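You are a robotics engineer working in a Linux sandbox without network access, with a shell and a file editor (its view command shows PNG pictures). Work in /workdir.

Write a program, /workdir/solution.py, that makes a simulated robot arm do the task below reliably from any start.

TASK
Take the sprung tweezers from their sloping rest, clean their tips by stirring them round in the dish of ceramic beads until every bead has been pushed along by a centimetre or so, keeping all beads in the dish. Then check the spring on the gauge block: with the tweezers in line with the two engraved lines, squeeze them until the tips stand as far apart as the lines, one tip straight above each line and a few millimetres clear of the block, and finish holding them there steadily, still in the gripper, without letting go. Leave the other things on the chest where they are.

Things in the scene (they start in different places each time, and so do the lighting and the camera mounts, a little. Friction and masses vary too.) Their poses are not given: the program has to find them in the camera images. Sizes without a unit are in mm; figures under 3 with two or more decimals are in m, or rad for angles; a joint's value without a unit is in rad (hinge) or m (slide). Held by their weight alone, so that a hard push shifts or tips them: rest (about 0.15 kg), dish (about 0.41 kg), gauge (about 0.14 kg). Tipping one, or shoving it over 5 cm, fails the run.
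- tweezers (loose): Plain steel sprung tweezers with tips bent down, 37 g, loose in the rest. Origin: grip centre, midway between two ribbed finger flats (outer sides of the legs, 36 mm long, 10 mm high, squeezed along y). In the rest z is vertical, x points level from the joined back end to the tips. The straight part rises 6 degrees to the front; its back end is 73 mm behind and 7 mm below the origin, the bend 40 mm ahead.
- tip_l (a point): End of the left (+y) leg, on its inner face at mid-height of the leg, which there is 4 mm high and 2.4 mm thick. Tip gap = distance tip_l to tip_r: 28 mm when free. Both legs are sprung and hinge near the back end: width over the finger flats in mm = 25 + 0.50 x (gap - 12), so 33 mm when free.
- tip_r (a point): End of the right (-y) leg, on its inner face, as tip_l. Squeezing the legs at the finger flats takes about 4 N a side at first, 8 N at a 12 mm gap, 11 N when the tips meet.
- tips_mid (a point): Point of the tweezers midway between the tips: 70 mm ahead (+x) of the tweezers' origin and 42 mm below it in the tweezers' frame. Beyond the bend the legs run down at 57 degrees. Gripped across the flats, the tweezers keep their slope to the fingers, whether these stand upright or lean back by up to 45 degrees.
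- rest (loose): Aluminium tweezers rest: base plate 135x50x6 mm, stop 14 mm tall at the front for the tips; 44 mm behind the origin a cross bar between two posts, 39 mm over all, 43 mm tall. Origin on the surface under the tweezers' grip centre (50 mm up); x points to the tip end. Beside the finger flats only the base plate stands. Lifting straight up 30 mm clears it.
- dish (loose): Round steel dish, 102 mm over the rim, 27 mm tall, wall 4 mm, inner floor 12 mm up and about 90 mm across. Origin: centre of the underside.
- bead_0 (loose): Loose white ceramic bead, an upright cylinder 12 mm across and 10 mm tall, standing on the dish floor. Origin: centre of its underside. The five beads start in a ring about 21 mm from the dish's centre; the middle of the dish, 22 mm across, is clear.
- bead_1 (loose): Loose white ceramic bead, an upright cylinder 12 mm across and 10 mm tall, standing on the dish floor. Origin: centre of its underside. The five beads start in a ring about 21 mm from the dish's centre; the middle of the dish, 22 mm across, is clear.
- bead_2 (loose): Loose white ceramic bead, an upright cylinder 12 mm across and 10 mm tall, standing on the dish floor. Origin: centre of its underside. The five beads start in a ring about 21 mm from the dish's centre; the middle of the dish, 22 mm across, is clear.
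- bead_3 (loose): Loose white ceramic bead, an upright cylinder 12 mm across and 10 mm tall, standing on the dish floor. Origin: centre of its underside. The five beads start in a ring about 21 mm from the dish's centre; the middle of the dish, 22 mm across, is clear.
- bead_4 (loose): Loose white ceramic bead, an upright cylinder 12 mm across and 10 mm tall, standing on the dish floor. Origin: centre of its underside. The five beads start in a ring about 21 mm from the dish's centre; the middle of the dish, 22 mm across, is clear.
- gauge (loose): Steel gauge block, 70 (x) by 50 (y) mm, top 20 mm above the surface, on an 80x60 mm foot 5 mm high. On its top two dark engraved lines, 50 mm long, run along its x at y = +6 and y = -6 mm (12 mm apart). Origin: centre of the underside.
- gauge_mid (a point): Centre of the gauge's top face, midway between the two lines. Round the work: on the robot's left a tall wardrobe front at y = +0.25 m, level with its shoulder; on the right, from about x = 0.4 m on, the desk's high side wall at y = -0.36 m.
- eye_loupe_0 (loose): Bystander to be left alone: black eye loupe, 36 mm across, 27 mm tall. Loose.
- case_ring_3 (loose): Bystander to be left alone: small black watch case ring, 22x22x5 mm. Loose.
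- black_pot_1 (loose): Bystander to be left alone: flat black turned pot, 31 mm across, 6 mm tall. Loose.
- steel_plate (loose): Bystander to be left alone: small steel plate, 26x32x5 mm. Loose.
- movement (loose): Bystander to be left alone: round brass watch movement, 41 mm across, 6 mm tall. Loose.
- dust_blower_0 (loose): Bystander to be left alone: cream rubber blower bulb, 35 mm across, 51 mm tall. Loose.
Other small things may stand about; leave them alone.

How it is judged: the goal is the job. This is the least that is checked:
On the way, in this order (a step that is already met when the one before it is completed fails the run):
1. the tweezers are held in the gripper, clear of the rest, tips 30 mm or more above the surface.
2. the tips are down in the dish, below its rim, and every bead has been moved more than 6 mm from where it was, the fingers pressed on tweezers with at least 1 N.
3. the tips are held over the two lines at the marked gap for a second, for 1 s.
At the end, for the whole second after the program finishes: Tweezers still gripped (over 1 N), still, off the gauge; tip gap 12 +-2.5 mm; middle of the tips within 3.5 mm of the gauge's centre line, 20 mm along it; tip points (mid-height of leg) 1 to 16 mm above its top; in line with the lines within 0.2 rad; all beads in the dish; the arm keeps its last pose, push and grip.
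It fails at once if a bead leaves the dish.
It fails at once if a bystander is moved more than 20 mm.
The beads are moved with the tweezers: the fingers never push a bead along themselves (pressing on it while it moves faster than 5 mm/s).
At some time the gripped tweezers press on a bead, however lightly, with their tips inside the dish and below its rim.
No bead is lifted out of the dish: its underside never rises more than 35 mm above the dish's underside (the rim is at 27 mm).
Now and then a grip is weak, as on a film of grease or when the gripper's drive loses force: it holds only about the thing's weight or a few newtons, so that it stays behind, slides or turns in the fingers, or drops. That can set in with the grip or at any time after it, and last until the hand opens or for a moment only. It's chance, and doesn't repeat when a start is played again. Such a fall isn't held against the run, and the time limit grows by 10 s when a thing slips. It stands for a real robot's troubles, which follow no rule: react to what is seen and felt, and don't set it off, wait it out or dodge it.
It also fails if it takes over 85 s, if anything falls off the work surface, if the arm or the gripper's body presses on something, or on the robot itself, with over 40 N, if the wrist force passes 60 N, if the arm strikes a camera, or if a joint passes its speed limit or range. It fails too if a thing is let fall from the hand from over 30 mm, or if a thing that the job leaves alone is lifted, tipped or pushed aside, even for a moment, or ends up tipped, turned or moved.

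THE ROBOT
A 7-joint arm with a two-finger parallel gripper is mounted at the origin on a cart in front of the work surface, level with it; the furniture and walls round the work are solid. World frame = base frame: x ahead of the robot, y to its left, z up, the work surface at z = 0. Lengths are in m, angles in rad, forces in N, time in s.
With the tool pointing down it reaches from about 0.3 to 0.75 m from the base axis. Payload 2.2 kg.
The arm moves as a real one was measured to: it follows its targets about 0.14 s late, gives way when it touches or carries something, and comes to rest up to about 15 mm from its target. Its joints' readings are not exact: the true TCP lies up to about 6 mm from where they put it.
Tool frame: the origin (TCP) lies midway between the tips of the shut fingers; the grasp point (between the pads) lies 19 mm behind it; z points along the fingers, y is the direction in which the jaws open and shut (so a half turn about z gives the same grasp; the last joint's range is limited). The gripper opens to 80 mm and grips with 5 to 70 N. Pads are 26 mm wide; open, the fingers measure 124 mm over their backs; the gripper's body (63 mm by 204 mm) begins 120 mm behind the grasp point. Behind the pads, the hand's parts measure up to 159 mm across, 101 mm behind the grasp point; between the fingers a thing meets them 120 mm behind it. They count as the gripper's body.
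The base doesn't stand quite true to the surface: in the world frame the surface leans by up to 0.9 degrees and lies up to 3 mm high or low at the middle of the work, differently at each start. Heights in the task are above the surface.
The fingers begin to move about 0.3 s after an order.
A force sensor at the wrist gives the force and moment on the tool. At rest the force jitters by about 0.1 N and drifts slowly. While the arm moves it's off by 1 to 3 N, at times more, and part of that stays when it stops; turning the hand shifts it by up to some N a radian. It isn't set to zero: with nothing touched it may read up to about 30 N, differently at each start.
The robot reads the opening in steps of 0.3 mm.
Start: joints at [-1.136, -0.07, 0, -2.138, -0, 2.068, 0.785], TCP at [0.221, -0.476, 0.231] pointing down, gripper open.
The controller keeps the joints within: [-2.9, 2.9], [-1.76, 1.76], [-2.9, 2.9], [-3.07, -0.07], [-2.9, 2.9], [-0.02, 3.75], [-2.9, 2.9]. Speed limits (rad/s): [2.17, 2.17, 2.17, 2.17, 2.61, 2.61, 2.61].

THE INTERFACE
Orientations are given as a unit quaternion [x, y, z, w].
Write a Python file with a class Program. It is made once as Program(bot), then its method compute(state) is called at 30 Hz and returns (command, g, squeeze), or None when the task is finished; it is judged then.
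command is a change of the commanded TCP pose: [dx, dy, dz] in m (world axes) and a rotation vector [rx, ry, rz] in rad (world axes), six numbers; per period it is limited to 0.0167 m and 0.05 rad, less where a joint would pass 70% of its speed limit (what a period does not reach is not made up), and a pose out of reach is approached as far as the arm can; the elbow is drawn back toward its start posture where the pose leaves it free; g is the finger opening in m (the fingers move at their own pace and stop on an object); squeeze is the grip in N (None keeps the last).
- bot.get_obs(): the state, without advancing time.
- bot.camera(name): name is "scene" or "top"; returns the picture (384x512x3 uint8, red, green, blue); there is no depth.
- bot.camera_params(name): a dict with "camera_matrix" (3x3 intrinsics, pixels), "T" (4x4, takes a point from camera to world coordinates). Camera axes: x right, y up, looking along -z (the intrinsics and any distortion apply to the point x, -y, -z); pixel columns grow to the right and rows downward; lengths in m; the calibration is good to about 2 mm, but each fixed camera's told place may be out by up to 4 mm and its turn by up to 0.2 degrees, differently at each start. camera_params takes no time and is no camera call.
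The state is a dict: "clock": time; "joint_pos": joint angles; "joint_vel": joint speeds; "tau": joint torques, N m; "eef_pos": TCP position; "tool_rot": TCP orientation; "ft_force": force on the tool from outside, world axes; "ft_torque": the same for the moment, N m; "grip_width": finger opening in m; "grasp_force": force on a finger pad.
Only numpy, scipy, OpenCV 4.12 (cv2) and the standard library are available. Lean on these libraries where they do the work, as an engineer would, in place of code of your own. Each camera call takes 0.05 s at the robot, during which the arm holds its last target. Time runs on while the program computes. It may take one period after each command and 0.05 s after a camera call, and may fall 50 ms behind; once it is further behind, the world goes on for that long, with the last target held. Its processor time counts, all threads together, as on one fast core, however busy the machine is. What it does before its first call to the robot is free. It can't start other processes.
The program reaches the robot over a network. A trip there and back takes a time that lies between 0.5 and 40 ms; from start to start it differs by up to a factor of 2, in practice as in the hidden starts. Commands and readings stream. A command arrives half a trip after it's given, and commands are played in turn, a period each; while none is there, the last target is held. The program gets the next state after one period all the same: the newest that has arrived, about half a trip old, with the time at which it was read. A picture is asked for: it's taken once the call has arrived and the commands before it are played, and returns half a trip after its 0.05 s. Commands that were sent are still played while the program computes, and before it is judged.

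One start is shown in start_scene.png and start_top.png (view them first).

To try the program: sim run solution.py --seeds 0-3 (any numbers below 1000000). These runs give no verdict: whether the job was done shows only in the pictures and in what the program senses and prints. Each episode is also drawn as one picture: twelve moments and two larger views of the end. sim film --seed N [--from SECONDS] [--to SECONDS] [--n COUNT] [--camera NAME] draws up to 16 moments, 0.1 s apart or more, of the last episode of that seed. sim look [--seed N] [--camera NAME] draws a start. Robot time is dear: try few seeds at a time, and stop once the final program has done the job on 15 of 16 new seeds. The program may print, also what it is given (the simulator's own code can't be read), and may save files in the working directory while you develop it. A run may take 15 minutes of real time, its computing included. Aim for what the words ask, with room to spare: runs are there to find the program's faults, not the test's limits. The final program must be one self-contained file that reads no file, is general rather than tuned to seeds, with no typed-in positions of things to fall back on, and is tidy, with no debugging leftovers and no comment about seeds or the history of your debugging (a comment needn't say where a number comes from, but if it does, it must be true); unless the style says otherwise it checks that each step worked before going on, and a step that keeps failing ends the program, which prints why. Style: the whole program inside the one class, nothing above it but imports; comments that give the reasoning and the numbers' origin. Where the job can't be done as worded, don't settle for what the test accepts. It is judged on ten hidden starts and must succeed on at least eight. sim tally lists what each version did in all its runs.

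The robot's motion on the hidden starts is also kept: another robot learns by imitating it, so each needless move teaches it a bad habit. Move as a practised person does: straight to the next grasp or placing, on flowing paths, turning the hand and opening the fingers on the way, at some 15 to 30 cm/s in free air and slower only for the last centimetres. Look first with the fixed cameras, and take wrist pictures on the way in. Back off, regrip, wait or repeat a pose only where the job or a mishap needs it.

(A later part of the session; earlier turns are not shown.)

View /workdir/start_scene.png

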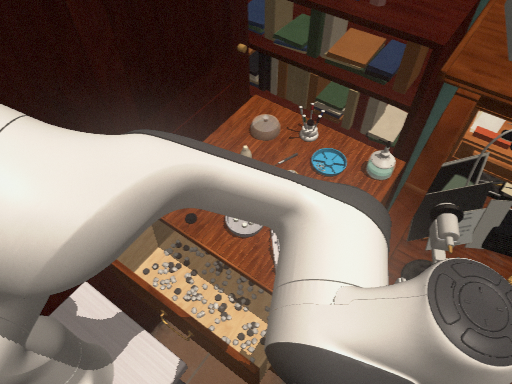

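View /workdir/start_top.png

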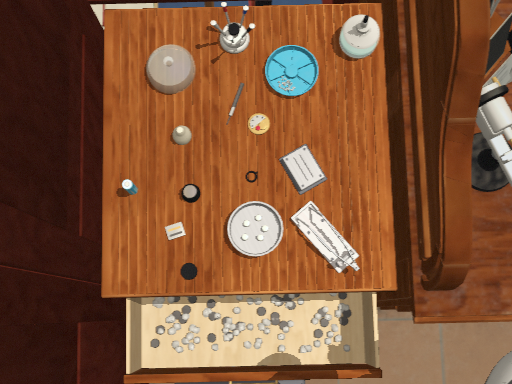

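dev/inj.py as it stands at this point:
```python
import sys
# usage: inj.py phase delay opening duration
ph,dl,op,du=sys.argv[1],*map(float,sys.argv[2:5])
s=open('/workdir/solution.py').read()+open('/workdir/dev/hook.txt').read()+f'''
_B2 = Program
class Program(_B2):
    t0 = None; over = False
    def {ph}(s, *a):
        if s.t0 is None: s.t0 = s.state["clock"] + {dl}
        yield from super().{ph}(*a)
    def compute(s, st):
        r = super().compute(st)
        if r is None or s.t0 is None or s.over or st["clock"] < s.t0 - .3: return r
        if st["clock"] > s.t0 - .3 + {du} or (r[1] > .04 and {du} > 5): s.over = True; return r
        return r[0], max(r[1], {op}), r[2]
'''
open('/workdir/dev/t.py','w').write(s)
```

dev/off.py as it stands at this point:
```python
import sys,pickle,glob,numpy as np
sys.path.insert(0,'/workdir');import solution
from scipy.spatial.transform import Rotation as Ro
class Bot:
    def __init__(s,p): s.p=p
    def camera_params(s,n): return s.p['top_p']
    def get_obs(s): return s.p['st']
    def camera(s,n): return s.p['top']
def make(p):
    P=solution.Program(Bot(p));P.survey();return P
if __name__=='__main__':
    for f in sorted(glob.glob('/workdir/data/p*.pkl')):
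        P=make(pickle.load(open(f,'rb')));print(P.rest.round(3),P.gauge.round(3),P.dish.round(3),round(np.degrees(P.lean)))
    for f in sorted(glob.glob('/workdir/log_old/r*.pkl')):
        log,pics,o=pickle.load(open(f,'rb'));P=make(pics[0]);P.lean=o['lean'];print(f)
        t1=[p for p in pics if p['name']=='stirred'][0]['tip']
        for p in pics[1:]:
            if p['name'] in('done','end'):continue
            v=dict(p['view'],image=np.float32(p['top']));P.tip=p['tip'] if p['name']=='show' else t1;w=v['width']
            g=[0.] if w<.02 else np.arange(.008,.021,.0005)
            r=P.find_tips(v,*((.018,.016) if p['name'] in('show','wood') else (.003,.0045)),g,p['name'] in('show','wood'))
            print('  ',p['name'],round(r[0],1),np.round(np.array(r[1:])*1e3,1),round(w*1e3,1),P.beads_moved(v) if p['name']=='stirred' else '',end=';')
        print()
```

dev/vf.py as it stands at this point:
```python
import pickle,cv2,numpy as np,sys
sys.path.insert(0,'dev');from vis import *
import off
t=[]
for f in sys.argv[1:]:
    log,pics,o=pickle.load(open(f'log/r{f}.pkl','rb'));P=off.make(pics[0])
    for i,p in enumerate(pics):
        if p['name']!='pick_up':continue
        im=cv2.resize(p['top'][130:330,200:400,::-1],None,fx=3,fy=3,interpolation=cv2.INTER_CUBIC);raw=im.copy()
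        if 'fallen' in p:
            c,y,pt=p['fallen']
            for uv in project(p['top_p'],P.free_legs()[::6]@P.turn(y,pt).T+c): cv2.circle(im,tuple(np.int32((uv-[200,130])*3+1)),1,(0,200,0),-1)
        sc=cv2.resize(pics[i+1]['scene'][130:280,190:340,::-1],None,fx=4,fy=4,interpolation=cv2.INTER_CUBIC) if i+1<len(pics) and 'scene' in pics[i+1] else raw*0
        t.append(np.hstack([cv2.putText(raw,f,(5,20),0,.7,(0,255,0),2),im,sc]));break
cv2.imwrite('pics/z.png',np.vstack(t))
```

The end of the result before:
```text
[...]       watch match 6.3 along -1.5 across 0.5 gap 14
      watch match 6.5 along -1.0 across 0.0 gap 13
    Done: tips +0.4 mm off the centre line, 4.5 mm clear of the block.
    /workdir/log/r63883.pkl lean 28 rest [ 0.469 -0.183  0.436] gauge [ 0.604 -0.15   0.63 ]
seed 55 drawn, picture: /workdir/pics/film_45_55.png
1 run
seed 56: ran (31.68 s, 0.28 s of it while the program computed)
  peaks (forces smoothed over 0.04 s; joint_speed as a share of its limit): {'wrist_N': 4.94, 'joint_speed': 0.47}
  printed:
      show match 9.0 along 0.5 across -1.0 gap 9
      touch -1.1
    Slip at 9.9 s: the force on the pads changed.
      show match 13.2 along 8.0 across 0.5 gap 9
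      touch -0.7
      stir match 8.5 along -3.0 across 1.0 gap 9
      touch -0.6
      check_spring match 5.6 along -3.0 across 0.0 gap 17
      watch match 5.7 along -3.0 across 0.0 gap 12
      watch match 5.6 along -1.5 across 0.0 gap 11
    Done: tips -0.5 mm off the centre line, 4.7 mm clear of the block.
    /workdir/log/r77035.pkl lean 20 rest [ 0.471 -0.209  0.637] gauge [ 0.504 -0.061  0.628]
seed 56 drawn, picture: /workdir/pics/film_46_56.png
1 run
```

```bash
cd /workdir; python3 dev/vf.py 75007 13152 2>&1 | tail -1; sed -i "s/p\['name'\]!='pick_up'/p['name']!='recover'/" dev/vf.py; python3 dev/vf.py 75007 13152
```

View /workdir/pics/z.png

```text
ValueError: need at least one array to concatenate
```

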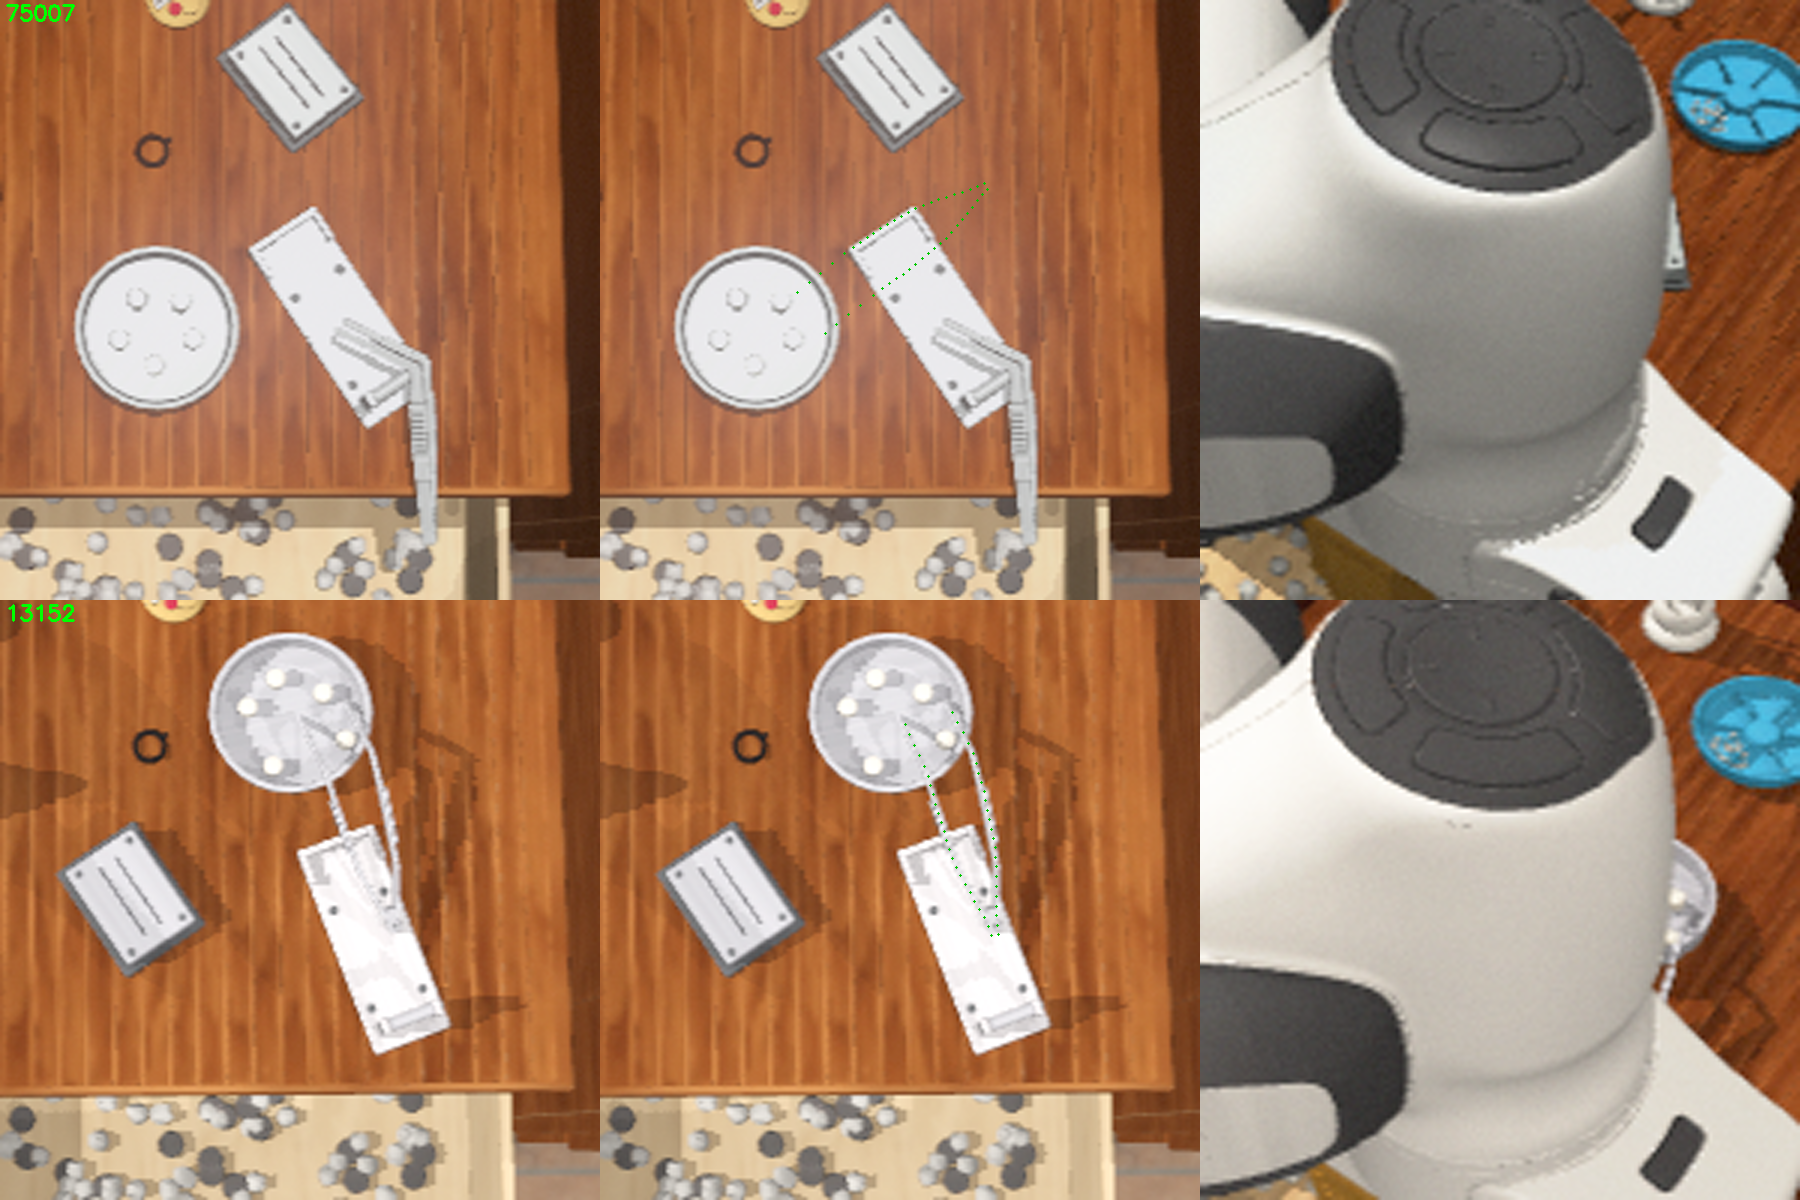

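```bash
cd /workdir; python3 dev/inj.py show 0.9 .0345 0.4; cat >> dev/t.py <<'E'
        
_B3 = Program
class Program(_B3):
    def put_back(s):
        n = 0
        g = super().put_back()
        while True:
            try: next(g)
            except StopIteration as e:
                s.both("after"); raise s.Stop("test")
            yield
            n += 1
            if n in (12, 30, 42, 50, 58, 66, 74): s.both("pb%d" % n)
E
sim run dev/t.py --seeds 54-54 | tail -4; python3 - <<'E'
import pickle,cv2,numpy as np
log,pics,o=pickle.load(open('/workdir/log/r75007x.pkl','rb'));t=[]
for p in pics[1:-1]:
    a=cv2.resize((255*(p['scene'][190:290,250:350,::-1]/255)**.7).astype('u1'),None,fx=4.5,fy=4.5,interpolation=cv2.INTER_CUBIC);b=cv2.resize(p['top'][190:290,290:390,::-1],None,fx=4.5,fy=4.5,interpolation=cv2.INTER_CUBIC)
    t.append(cv2.putText(np.hstack([a,b]),'%s z%.0f'%(p['name'],p['st']['eef_pos'][2]*1e3),(5,20),0,.7,(0,255,0),2))
if len(t)%2:t.append(t[0]*0)
cv2.imwrite('/workdir/pics/z.png',np.vstack([np.hstack(t[i:i+2]) for i in range(0,len(t),2)]))
E
```

View /workdir/pics/z.png

```text
    Stopped: test.
    /workdir/log/r75007x.pkl lean 28 rest [ 0.457 -0.195  0.578] gauge [ 0.652 -0.14   0.665]
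seed 54 drawn, picture: /workdir/pics/film_47_54.png
1 run
```

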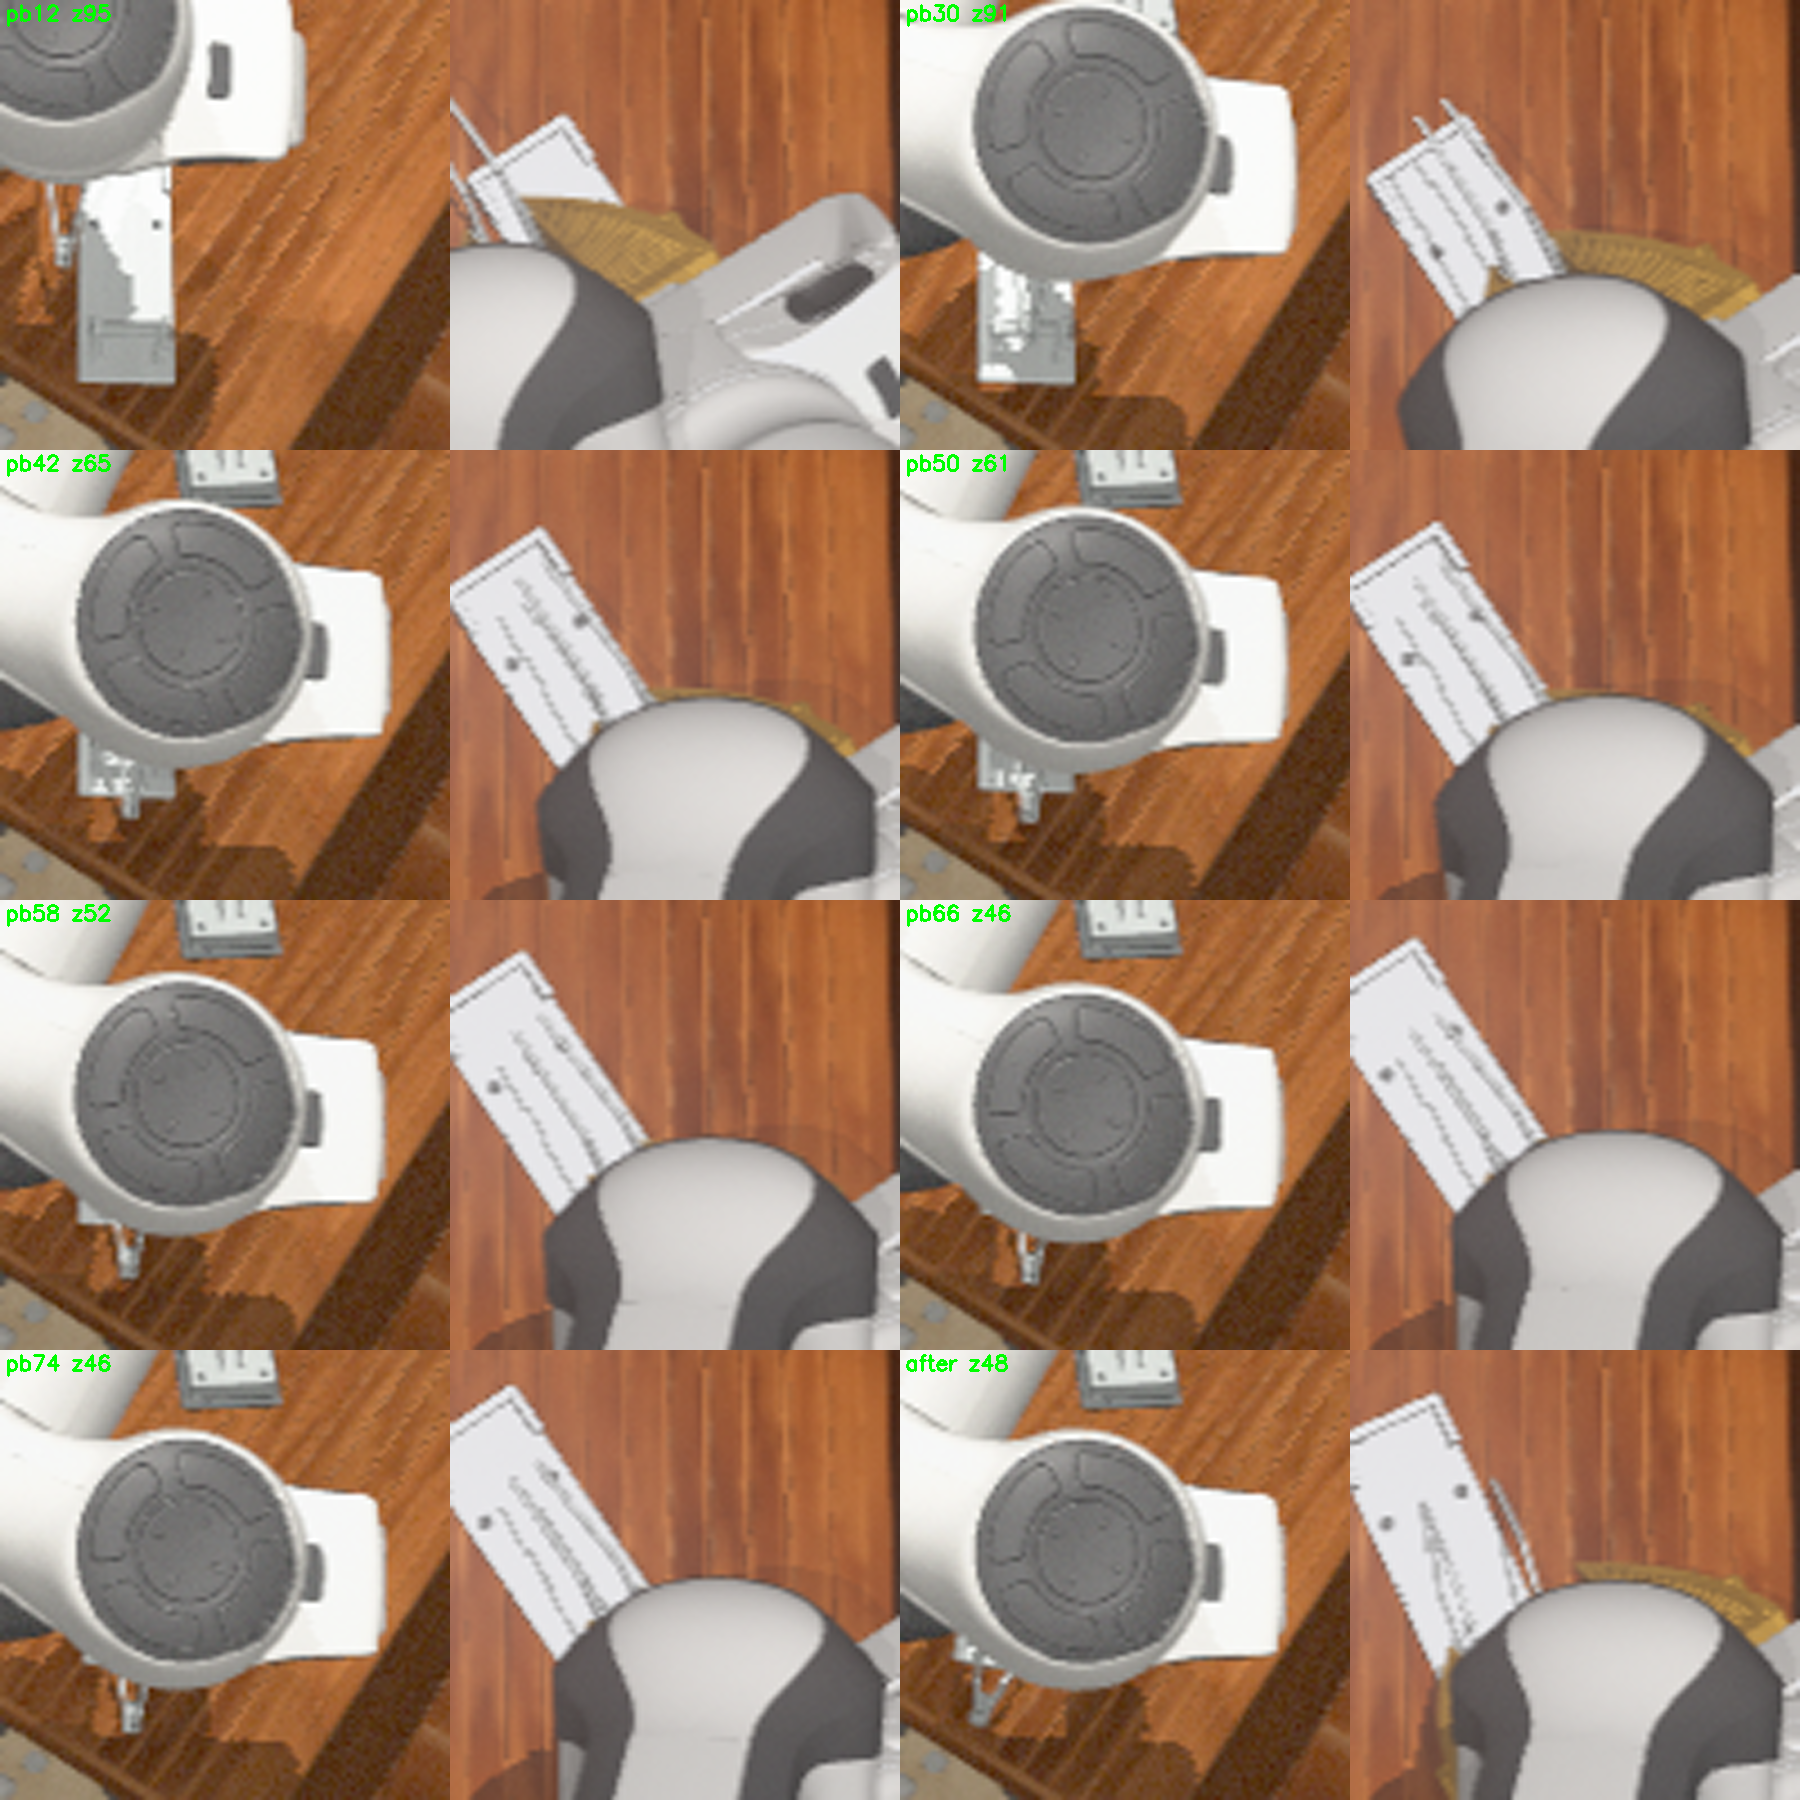

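```bash
cd /workdir/dev; cat > free.py <<'E'
from off import *
import cv2,time
def spot(self,image):
    red,green,blue=image.transpose(2,0,1)
    bare=np.float32((red>55)&(green<.72*red)&(blue<.62*red))
    cell=.004;mid=np.mean([self.rest[:2],self.dish[:2],self.gauge[:2]],0)
    ground=self.plane(mid,.26,cell,0.)
    free=np.uint8(self.sample(cv2.blur(bare,(3,3)),ground)>.6)
    free[ground[...,0]<self.rest[0]-.055]=0
    room=cv2.distanceTransform(free,cv2.DIST_L2,5)*cell
    shape=np.array([(x,0,.004) for x in np.arange(-.08,-.02,.01)]+[(x,y,0) for x in np.arange(-.02,.081,.01) for y in(-.016,.016)]+[(x,y,0) for x in(-.012,0,.012) for y in(-.03,.03)])
    c=ground[25:-25,25:-25].reshape(-1,3);best=[]
    for yaw in np.arange(-.5,1.01,.1):
        idx=np.int32(np.round(((c[:,None]+shape@self.turn(yaw).T)[...,:2]-ground[0,0,:2])/cell))
        r=room[idx[...,0],idx[...,1]].min(1)
        ok=(self.wall_room(c[:,1]+.07*np.sin(yaw),yaw,self.lean+.22)>0)&(c[:,0]<.68)
        s=np.minimum(r,.016)-.03*np.linalg.norm(c[:,:2]-mid,axis=1)-~ok;i=s.argmax();best.append((s[i],r[i],c[i],yaw))
    return max(best,key=lambda b:b[0])[1:]
t=[]
for f in sorted(glob.glob('/workdir/log_old/r*.pkl'))[:24]:
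    log,pics,o=pickle.load(open(f,'rb'));P=make(pics[0]);t0=time.time();r,c,yaw=spot(P,np.float32(pics[0]['top']));print(round(r*1e3),c.round(2),round(yaw,1),round(time.time()-t0,2),end=' | ')
    im=pics[0]['top'][:,:,::-1].copy()
    for u in np.int32(P.project(P.free_legs()@P.turn(yaw,.22).T+c+[0,0,.025])).T: im[u[1],u[0]]=(0,255,0)
    t.append(im[30:330,110:420])
cv2.imwrite('../pics/z.png',np.vstack([np.hstack(t[i:i+6]) for i in range(0,24,6)]))
E
python3 free.py
```

View /workdir/pics/z.png

```text
17 [ 0.57 -0.23  0.  ] -0.0 0.16 | 16 [ 0.55 -0.22  0.  ] -0.0 0.18 | 17 [ 0.55 -0.24  0.  ] -0.1 0.15 | 16 [ 0.56 -0.23  0.  ] -0.0 0.16 | 16 [ 0.56 -0.23  0.  ] -0.0 0.15 | 16 [ 0.56 -0.22  0.  ] -0.0 0.13 | 17 [ 0.56 -0.23  0.  ] 0.1 0.15 | 16 [ 0.57 -0.03  0.  ] 0.8 0.15 | 16 [ 0.56 -0.07  0.  ] 0.5 0.14 | 16 [ 0.57 -0.23  0.  ] 0.1 0.13 | 16 [ 0.57 -0.24  0.  ] -0.1 0.13 | 17 [ 0.55 -0.22  0.  ] -0.0 0.15 | 16 [ 0.56 -0.23  0.  ] 0.1 0.13 | 17 [ 0.57 -0.23  0.  ] -0.0 0.13 | 16 [ 0.56 -0.23  0.  ] 0.1 0.13 | 16 [ 0.58 -0.23  0.  ] 0.1 0.13 | 16 [ 0.58 -0.24  0.  ] -0.0 0.13 | 16 [ 0.59 -0.22  0.  ] -0.0 0.14 | 17 [ 0.57 -0.24  0.  ] -0.0 0.14 | 16 [ 0.55 -0.24  0.  ] -0.0 0.13 | 16 [ 0.56 -0.22  0.  ] -0.0 0.13 | 16 [ 0.56 -0.23  0.  ] -0.0 0.16 | 
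Traceback (most recent call last):
  File "/workdir/dev/free.py", line 25, in <module>
    cv2.imwrite('../pics/z.png',np.vstack([np.hstack(t[i:i+6]) for i in range(0,24,6)]))
                                ~~~~~~~~~^^^^^^^^^^^^^^^^^^^^^^^^^^^^^^^^^^^^^^^^^^^^^^
ValueError: all the input array dimensions except for the concatenation axis must match exactly, but along dimension 1, the array at index 0 has size 1860 and the array at index 3 has size 1240
```

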